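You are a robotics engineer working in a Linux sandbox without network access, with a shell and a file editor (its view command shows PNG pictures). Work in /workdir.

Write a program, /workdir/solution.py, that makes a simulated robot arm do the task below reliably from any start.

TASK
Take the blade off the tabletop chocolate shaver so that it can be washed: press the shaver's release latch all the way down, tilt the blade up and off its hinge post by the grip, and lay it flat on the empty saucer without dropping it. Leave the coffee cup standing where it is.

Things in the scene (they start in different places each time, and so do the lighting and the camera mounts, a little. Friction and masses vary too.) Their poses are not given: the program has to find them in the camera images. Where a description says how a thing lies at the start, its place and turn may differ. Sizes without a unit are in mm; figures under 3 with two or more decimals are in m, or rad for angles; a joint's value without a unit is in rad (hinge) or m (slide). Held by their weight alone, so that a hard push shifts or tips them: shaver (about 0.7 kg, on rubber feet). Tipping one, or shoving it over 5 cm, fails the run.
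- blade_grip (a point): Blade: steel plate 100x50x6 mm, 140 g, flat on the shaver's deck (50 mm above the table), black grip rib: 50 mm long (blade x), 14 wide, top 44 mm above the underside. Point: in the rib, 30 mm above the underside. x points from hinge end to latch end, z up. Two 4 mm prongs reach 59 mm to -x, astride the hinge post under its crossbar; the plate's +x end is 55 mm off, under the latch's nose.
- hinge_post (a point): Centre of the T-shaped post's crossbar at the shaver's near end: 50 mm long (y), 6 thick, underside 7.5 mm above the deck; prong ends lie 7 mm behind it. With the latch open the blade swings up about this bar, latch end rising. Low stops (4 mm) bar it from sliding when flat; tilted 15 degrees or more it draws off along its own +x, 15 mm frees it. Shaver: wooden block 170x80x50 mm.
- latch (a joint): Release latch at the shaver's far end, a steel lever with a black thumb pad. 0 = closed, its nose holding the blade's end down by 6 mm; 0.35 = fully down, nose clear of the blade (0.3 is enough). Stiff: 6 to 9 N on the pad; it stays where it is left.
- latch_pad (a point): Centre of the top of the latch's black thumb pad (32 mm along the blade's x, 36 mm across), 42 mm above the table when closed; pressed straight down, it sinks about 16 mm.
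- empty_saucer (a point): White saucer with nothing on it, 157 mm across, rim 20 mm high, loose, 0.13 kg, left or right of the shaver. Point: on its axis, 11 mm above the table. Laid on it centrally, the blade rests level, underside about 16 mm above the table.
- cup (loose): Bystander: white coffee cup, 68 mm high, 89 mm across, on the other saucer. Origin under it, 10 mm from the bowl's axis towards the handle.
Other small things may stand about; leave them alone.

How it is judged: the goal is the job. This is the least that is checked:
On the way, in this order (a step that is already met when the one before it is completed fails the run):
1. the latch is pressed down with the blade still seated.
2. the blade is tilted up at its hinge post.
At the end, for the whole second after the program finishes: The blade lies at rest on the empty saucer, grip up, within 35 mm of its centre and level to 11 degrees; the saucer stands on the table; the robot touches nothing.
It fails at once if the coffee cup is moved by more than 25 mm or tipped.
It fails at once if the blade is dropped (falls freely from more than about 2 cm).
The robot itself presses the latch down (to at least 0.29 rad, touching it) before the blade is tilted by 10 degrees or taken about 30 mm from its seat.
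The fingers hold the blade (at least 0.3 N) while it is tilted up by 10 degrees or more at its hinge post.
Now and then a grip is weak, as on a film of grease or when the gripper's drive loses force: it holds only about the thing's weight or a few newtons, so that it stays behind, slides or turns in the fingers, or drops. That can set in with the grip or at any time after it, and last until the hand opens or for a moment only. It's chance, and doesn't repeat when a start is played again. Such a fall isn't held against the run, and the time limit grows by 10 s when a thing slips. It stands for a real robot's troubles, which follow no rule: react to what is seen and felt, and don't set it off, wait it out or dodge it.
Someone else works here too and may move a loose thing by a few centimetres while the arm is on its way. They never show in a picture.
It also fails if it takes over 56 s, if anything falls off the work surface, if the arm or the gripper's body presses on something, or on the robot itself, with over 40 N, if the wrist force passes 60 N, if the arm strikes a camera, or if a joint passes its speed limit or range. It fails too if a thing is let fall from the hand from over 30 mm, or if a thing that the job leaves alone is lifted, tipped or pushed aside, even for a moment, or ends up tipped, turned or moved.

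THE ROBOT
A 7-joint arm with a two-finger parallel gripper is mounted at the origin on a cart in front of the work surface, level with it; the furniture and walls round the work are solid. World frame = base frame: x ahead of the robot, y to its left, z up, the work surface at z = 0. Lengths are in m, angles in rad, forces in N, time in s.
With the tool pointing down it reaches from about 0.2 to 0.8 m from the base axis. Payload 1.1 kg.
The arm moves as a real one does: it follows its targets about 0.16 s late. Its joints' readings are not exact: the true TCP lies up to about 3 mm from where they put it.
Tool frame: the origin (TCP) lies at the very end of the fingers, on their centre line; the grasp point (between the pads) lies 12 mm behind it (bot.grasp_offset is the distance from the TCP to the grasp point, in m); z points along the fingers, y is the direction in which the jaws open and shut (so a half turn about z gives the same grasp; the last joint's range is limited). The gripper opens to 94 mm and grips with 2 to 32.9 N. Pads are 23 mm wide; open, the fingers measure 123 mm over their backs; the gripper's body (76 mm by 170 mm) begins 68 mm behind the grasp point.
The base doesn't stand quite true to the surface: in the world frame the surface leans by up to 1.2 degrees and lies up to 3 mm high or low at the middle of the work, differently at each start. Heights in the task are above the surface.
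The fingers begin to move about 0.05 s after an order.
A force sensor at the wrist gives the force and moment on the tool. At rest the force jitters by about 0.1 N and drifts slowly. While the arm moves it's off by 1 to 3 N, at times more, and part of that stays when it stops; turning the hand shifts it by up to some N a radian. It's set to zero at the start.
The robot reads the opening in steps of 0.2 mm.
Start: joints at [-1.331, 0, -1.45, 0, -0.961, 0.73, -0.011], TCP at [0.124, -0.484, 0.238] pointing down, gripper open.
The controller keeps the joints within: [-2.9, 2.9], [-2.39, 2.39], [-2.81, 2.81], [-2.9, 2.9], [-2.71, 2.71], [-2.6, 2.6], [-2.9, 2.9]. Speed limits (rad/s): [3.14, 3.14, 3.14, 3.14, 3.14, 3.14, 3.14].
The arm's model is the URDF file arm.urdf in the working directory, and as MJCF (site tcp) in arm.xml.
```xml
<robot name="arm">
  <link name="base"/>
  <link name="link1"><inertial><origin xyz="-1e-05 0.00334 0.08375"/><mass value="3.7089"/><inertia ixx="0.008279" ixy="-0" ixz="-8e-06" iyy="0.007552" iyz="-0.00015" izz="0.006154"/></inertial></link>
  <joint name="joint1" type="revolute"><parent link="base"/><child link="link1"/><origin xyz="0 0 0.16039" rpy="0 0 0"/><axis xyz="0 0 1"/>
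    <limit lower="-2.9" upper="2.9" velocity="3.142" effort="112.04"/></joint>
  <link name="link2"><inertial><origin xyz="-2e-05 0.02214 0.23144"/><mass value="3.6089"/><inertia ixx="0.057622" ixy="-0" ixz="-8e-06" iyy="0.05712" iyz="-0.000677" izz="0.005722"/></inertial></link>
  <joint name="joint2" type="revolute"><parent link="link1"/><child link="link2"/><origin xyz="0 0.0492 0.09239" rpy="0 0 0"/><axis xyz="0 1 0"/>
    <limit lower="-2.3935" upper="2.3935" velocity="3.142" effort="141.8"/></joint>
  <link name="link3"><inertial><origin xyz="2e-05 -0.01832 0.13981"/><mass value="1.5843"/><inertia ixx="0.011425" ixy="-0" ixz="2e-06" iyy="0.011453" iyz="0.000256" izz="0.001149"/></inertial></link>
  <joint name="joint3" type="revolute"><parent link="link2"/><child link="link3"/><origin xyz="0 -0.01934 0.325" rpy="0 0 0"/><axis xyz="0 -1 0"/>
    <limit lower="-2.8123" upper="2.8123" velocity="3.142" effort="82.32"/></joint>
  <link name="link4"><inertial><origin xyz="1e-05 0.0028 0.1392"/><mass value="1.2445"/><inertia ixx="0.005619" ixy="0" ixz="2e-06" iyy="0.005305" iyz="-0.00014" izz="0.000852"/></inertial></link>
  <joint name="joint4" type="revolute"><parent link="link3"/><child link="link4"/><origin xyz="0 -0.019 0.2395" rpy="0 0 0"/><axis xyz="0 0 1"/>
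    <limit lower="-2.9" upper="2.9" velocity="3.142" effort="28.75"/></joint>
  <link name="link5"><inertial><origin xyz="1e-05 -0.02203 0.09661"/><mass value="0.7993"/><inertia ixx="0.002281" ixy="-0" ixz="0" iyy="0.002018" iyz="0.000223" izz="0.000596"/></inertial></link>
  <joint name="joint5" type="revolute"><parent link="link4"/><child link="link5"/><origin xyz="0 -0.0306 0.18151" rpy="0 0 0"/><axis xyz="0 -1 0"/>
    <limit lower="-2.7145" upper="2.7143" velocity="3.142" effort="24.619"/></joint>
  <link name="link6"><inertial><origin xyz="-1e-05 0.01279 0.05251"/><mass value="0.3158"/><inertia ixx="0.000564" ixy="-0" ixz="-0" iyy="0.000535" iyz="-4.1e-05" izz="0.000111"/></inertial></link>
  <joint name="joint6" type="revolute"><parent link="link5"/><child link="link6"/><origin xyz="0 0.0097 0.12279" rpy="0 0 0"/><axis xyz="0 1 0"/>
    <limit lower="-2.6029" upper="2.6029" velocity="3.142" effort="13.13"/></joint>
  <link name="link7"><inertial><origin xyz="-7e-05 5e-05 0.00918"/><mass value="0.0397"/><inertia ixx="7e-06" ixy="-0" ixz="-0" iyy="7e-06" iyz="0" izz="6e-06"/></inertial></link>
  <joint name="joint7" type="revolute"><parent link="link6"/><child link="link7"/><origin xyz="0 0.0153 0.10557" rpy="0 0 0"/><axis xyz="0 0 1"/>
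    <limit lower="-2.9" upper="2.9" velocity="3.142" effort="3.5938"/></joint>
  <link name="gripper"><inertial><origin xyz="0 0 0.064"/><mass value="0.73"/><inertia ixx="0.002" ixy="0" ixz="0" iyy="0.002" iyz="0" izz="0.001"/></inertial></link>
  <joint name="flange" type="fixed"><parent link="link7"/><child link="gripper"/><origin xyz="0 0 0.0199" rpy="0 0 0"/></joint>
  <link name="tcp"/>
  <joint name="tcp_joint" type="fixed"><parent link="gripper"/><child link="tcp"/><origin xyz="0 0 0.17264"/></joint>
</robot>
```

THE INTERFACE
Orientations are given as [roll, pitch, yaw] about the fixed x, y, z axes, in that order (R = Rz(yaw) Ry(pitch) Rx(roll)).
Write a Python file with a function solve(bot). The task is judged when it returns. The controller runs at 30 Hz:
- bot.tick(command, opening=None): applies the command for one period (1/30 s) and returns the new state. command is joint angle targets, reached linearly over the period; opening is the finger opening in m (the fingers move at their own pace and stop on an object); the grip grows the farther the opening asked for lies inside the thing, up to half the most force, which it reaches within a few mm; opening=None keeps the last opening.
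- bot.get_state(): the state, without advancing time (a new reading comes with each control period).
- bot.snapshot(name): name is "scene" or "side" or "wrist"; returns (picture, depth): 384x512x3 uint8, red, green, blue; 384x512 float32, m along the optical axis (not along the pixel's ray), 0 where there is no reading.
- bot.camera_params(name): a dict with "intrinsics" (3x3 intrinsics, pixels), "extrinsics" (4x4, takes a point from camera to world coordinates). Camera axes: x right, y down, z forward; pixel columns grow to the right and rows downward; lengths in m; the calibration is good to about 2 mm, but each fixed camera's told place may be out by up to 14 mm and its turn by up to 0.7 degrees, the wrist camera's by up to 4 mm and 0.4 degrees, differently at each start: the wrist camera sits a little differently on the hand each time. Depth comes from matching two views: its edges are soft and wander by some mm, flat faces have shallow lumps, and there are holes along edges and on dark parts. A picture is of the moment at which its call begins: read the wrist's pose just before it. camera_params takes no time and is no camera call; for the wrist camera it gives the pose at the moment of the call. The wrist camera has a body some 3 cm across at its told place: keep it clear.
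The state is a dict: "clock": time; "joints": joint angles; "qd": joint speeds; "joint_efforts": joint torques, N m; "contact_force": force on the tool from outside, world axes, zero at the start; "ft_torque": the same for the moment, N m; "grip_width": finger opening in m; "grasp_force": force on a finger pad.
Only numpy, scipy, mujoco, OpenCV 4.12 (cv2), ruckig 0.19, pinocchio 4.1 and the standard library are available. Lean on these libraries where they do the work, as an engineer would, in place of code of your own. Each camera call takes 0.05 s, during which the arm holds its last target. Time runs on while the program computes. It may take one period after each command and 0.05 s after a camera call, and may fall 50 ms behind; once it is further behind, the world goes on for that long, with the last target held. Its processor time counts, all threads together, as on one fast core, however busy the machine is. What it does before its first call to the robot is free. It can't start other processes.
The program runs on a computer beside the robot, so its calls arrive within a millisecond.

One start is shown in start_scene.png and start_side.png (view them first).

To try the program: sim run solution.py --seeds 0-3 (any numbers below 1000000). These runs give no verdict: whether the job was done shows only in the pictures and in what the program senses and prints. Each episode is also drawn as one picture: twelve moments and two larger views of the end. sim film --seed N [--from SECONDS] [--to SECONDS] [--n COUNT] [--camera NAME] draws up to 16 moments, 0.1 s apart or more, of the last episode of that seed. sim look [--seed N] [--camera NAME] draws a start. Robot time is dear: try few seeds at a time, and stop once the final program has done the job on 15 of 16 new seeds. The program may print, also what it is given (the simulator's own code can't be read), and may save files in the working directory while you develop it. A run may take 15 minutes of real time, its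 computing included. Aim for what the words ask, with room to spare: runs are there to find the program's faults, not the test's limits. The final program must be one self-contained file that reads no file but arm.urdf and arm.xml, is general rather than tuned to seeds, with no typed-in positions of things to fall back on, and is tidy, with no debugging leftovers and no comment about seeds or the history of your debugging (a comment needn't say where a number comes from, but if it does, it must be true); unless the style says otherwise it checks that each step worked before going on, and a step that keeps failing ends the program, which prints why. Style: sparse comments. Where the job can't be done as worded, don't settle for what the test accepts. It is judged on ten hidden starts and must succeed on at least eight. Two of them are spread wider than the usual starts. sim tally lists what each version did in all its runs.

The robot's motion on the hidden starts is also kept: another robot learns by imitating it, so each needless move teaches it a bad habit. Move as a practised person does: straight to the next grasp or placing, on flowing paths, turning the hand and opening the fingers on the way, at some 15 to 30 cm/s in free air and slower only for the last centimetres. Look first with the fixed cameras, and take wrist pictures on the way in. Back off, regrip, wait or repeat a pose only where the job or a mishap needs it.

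View /workdir/start_scene.png

View /workdir/start_side.png

```bash
cd /workdir; ls -la; cat arm.xml; sim --help; nproc; python -V
```

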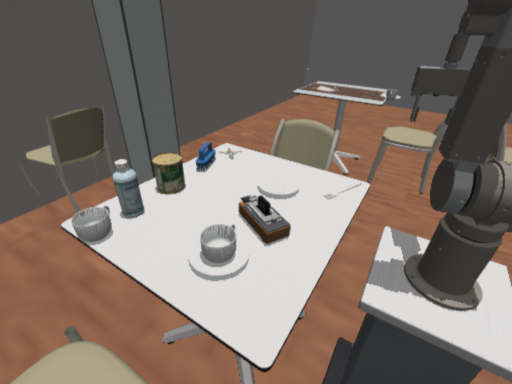

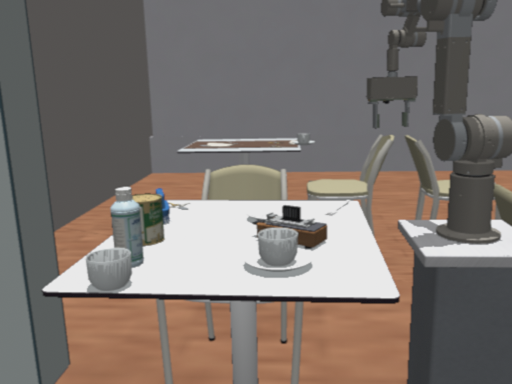

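```text
total 396
drwxr-xr-x  3 agent agent   4096 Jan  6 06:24 .
drwxr-xr-x 23 root  root    4096 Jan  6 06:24 ..
-rw-r--r--  1 agent agent   3451 Jan  1  1970 arm.urdf
-rw-r--r--  1 agent agent   2389 Jan  1  1970 arm.xml
drwxr-xr-x  2 agent agent   4096 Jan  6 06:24 pics
-rw-r--r--  1 agent agent 207540 Jan  1  1970 start_scene.png
-rw-r--r--  1 agent agent 174219 Jan  1  1970 start_side.png
<mujoco model="arm">
  <compiler angle="radian" eulerseq="XYZ"/>
  <worldbody>
    <body name="link1" pos="0 0 0.16039" euler="0 0 0">
      <joint name="joint1" axis="0 0 1" range="-2.9 2.9" armature="2.5"/>
      <inertial pos="-1e-05 0.00334 0.08375" mass="3.7089" fullinertia="0.008279 0.007552 0.006154 -0 -8e-06 -0.00015"/>
      <body name="link2" pos="0 0.0492 0.09239" euler="0 0 0">
        <joint name="joint2" axis="0 1 0" range="-2.3935 2.3935" armature="4.04"/>
        <inertial pos="-2e-05 0.02214 0.23144" mass="3.6089" fullinertia="0.057622 0.05712 0.005722 -0 -8e-06 -0.000677"/>
        <body name="link3" pos="0 -0.01934 0.325" euler="0 0 0">
          <joint name="joint3" axis="0 -1 0" range="-2.8123 2.8123" armature="1.55"/>
          <inertial pos="2e-05 -0.01832 0.13981" mass="1.5843" fullinertia="0.011425 0.011453 0.001149 -0 2e-06 0.000256"/>
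          <body name="link4" pos="0 -0.019 0.2395" euler="0 0 0">
            <joint name="joint4" axis="0 0 1" range="-2.9 2.9" armature="0.352"/>
            <inertial pos="1e-05 0.0028 0.1392" mass="1.2445" fullinertia="0.005619 0.005305 0.000852 0 2e-06 -0.00014"/>
            <body name="link5" pos="0 -0.0306 0.18151" euler="0 0 0">
              <joint name="joint5" axis="0 -1 0" range="-2.7145 2.7143" armature="0.211"/>
              <inertial pos="1e-05 -0.02203 0.09661" mass="0.7993" fullinertia="0.002281 0.002018 0.000596 -0 0 0.000223"/>
              <body name="link6" pos="0 0.0097 0.12279" euler="0 0 0">
                <joint name="joint6" axis="0 1 0" range="-2.6029 2.6029" armature="0.103"/>
                <inertial pos="-1e-05 0.01279 0.05251" mass="0.3158" fullinertia="0.000564 0.000535 0.000111 -0 -0 -4.1e-05"/>
                <body name="link7" pos="0 0.0153 0.10557" euler="0 0 0">
                  <joint name="joint7" axis="0 0 1" range="-2.9 2.9" armature="0.00653"/>
                  <inertial pos="-7e-05 5e-05 0.00918" mass="0.0397" fullinertia="7e-06 7e-06 6e-06 -0 -0 0"/>
                  <body name="gripper" pos="0 0 0.0199" euler="0 0 0">
                    <inertial pos="0 0 0.064" mass="0.73" diaginertia="0.002 0.002 0.001"/>
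                    <site name="tcp" pos="0 0 0.17264"/>
                  </body>
                </body>
              </body>
            </body>
          </body>
        </body>
      </body>
    </body>
  </worldbody>
</mujoco>usage: sim [-h] {run,look,film,tally} ...

positional arguments:
  {run,look,film,tally}

options:
  -h, --help            show this help message and exit
4
Python 3.13.15
```

```bash
cd /workdir; for c in run look film tally; do sim $c --help; done; ls pics; python -c "import matplotlib; print(matplotlib.__version__)"; pip list 2>/dev/null
```

```bash
cd /workdir; mkdir -p dev data; cat > dev/grab.py <<'E'
import numpy as np, pickle, os, time
def solve(bot):
    d={}
    for n in ("scene","side","wrist"):
        d[n]=(bot.snapshot(n),bot.camera_params(n))
    d['state']=bot.get_state()
    k=len(os.listdir('/workdir/data'))
    pickle.dump(d,open(f'/workdir/data/g{time.time():.3f}.pkl','wb'))
    np.set_printoptions(precision=4,suppress=True)
    print(d['state'])
    for n in ("scene","side","wrist"): print(n,d[n][1])
    print([a for a in dir(bot) if a[0]!='_'])
E
sim run dev/grab.py --seeds 0; ls data pics
```

```text
usage: sim run [-h] [--seeds SEEDS] [--film] program

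positional arguments:
  program

options:
  -h, --help     show this help message and exit
  --seeds SEEDS
  --film
usage: sim look [-h] [--seed SEED] [--camera CAMERA]

options:
  -h, --help       show this help message and exit
  --seed SEED
  --camera CAMERA
usage: sim film [-h] [--seed SEED] [--from START] [--to STOP] [--n N]
                [--camera CAMERA]

options:
  -h, --help       show this help message and exit
  --seed SEED
  --from START
  --to STOP
  --n N
  --camera CAMERA
usage: sim tally [-h] [program]

positional arguments:
  program

options:
  -h, --help  show this help message and exit
Traceback (most recent call last):
  File "<string>", line 1, in <module>
    import matplotlib; print(matplotlib.__version__)
    ^^^^^^^^^^^^^^^^^
ModuleNotFoundError: No module named 'matplotlib'
```

```text
seed 0: ran (1.45 s)
  peaks (forces smoothed over 0.04 s; joint_speed as a share of its limit): {'wrist_N': 0.01, 'joint_speed': 0.0}
  printed:
    {'clock': 0.15, 'joints': array([-1.3315,  0.001 , -1.4515,  0.0001, -0.9613,  0.7296, -0.0105]), 'qd': array([-0.0015, -0.0009,  0.0002, -0.0007,  0.0007, -0.0004,  0.001 ]), 'joint_efforts': array([ -0.0679, -20.9077,  21.2796,  -0.4726,   1.3869,   0.006 ,
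             0.0127]), 'contact_force': array([-0.0387,  0.119 , -0.0878]), 'ft_torque': array([-0.0032, -0.0111,  0.0046]), 'grasp_force': 0.0, 'grip_width': 0.093912}
    scene {'intrinsics': array([[267.5125,   0.    , 251.4047],
           [  0.    , 267.5125, 189.8201],
           [  0.    ,   0.    ,   1.    ]]), 'extrinsics': array([[-0.8961, -0.2156,  0.388 ,  0.1807],
           [-0.4432,  0.4839, -0.7546,  0.6045],
           [-0.025 , -0.8481, -0.5292,  0.5244],
           [ 0.    ,  0.    ,  0.    ,  1.    ]])}
    side {'intrinsics': array([[485.4777,   0.    , 261.1409],
           [  0.    , 485.4777, 199.5233],
           [  0.    ,   0.    ,   1.    ]]), 'extrinsics': array([[-0.9964, -0.0115,  0.084 ,  0.4136],
           [-0.0843,  0.2357, -0.9682,  1.2722],
           [-0.0086, -0.9718, -0.2358,  0.3896],
           [ 0.    ,  0.    ,  0.    ,  1.    ]])}
    wrist {'intrinsics': array([[412.1624,   0.    , 249.0772],
           [  0.    , 412.1624, 188.9261],
           [  0.    ,   0.    ,   1.    ]]), 'extrinsics': array([[-0.9688, -0.2364, -0.0748,  0.1389],
           [-0.2479,  0.9248,  0.2887, -0.5638],
           [ 0.001 ,  0.2982, -0.9545,  0.3903],
           [ 0.    ,  0.    ,  0.    ,  1.    ]])}
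    ['IKError', 'camera_params', 'get_state', 'grasp_offset', 'snapshot', 'tick']
1 run
data:
g1799216673.149.pkl

pics:
```

```bash
cd /workdir; rm data/*; sim run dev/grab.py --seeds 0-11 | grep -E "^seed|run" ; ls data pics; cat > dev/m.py <<'E'
import pickle,glob,cv2,numpy as np
fs=sorted(glob.glob('data/g*.pkl'))
for cam in ('scene','side'):
    ims=[pickle.load(open(f,'rb'))[cam][0][0] for f in fs]
    M=np.vstack([np.hstack(ims[i:i+4]) for i in (0,4,8)])
    cv2.imwrite(f'pics/m_{cam}.png',M[...,::-1])
E
python dev/m.py
```

View /workdir/pics/m_scene.png

View /workdir/pics/m_side.png

```text
seed 0: ran (1.45 s)
seed 1: ran (1.45 s)
seed 2: ran (1.45 s)
seed 3: ran (1.45 s)
seed 4: ran (1.45 s)
seed 5: ran (1.45 s)
seed 6: ran (1.45 s)
seed 7: ran (1.45 s)
seed 8: ran (1.45 s)
seed 9: ran (1.45 s)
seed 10: ran (1.45 s)
seed 11: ran (1.45 s)
12 run
data:
g1799216692.625.pkl
g1799216696.499.pkl
g1799216697.168.pkl
g1799216697.362.pkl
g1799216706.496.pkl
g1799216711.775.pkl
g1799216711.963.pkl
g1799216712.022.pkl
g1799216720.870.pkl
g1799216725.066.pkl
g1799216725.285.pkl
g1799216725.338.pkl

pics:
```

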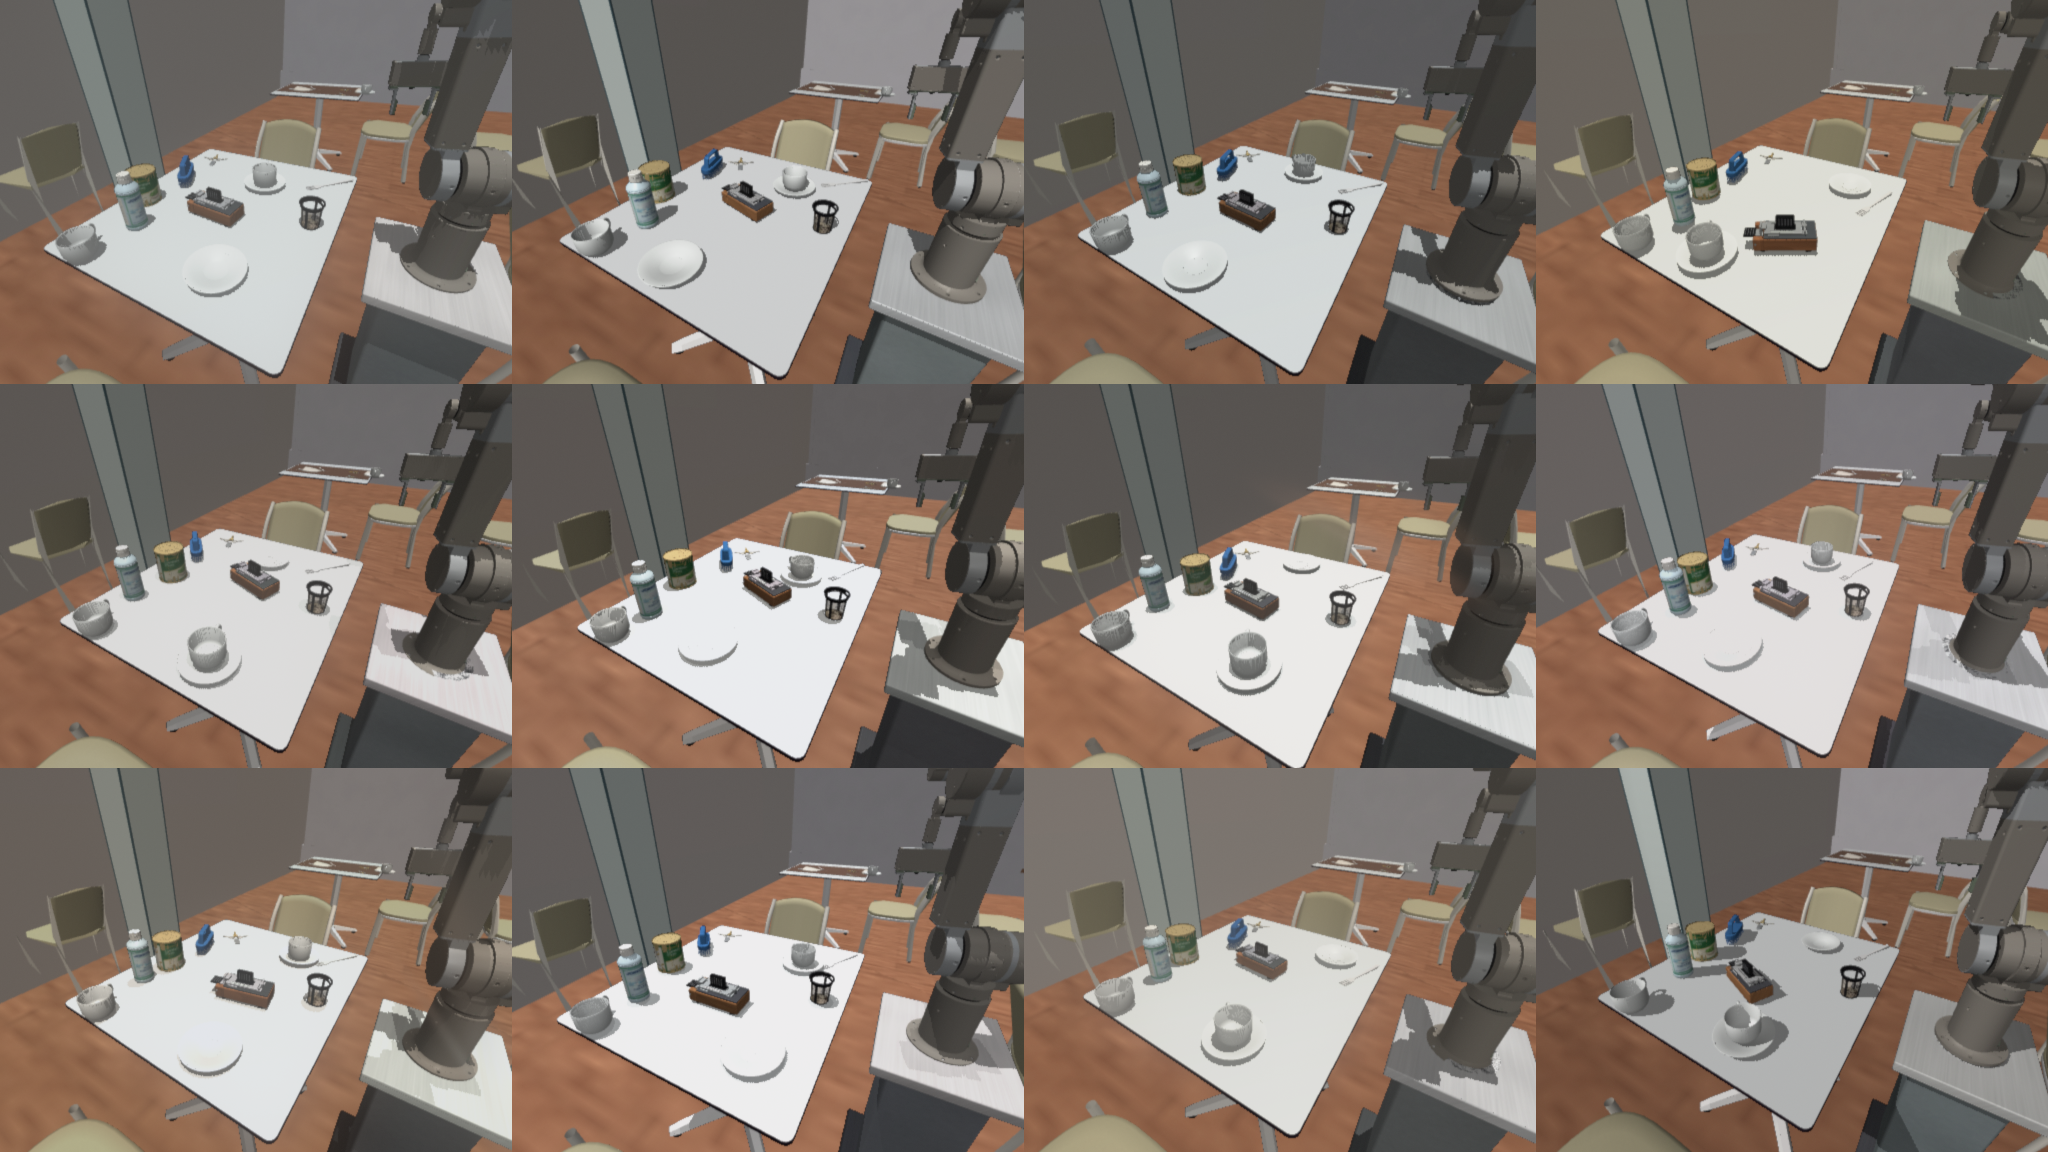

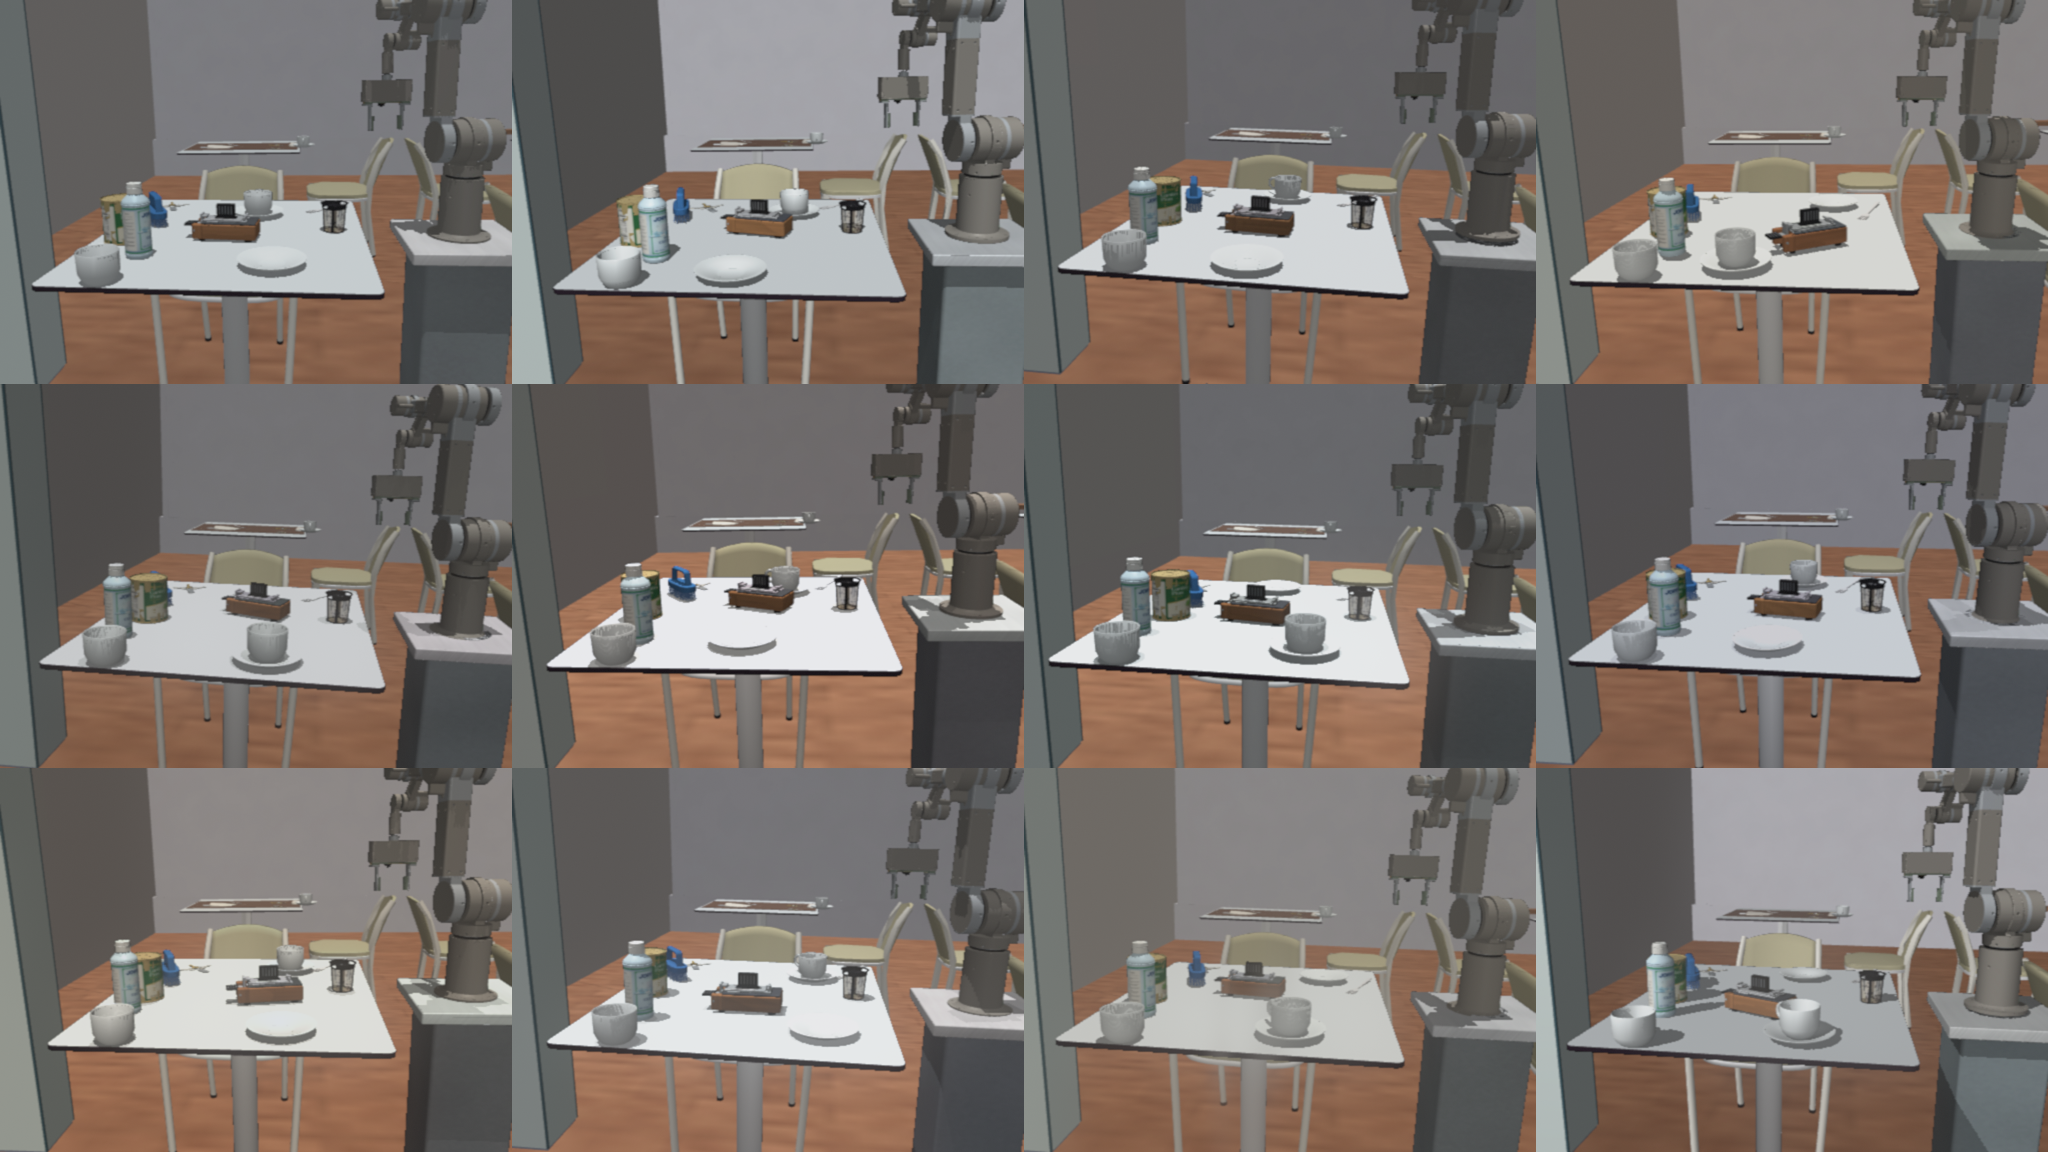

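```bash
cd /workdir; cat > dev/h.py <<'E'
import pickle,glob,cv2,numpy as np
fs=sorted(glob.glob('data/g*.pkl'))
def cloud(s):
    (rgb,d),c=s;K=c['intrinsics'];T=c['extrinsics']
    v,u=np.nonzero(d>0);z=d[v,u]
    P=np.stack([(u-K[0,2])/K[0,0]*z,(v-K[1,2])/K[1,1]*z,z],1)@T[:3,:3].T+T[:3,3]
    return P,rgb[v,u]
rows=[]
for f in fs[:6]:
    d=pickle.load(open(f,'rb'));r=[]
    for cam in('scene','side'):
        P,C=cloud(d[cam])
        m=(P[:,0]>.2)&(P[:,0]<.9)&(abs(P[:,1])<.45)&(abs(P[:,2])<.03)
        Q=P[m]
        for t in(.02,.01,.005,.003):
            co=np.linalg.lstsq(np.c_[Q[:,:2],np.ones(len(Q))],Q[:,2],rcond=None)[0]
            e=P[m][:,2]-P[m][:,:2]@co[:2]-co[2];Q=P[m][abs(e)<t]
        print(cam,co,e[abs(e)<.01].std())
        h=P[:,2]-P[:,:2]@co[:2]-co[2]
        o=np.argsort(h);o=o[(h[o]>-.02)&(h[o]<.25)]
        A=np.zeros((400,480,3),np.uint8);B=A.copy()
        col=cv2.applyColorMap(np.clip((h+.005)/.06*255,0,255).astype(np.uint8)[:,None],cv2.COLORMAP_TURBO)[:,0]
        for i in o:
            p=(int((.48-P[i,1])*500),int((.95-P[i,0])*500))
            cv2.circle(A,p,1,C[i][::-1].tolist(),-1);cv2.circle(B,p,1,col[i].tolist(),-1)
        r+=[A,B]
    rows.append(np.hstack(r))
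cv2.imwrite('pics/h.png',np.vstack(rows[:4]))
E
python dev/h.py
```

View /workdir/pics/h.png

```text
scene [-0.00701233  0.02023865  0.0066343 ] 0.0021292062033611368
side [-0.00838165  0.0140485  -0.01060284] 0.002737461279078197
scene [ 0.00530632  0.02356515 -0.01752449] 0.0020923576323950677
side [ 0.01127597  0.0199441  -0.01932392] 0.002775410841195184
scene [ 0.02442239  0.00051405 -0.01328713] 0.0021567412082979815
side [ 0.022768   -0.00539321 -0.0016066 ] 0.0027865962032339354
scene [-0.01418342  0.00490061 -0.00140451] 0.002005937468936544
side [-0.01943897 -0.00444168  0.00731416] 0.002851395246181603
scene [-0.0175012  -0.00596106  0.01928977] 0.0020135662248120054
side [-0.01777669  0.00075728 -0.00302719] 0.0025602489689251
scene [-0.00346964  0.01125956  0.00549512] 0.0020639207634265237
side [ 0.00023052  0.0198518  -0.0037799 ] 0.0027448814912339773
```

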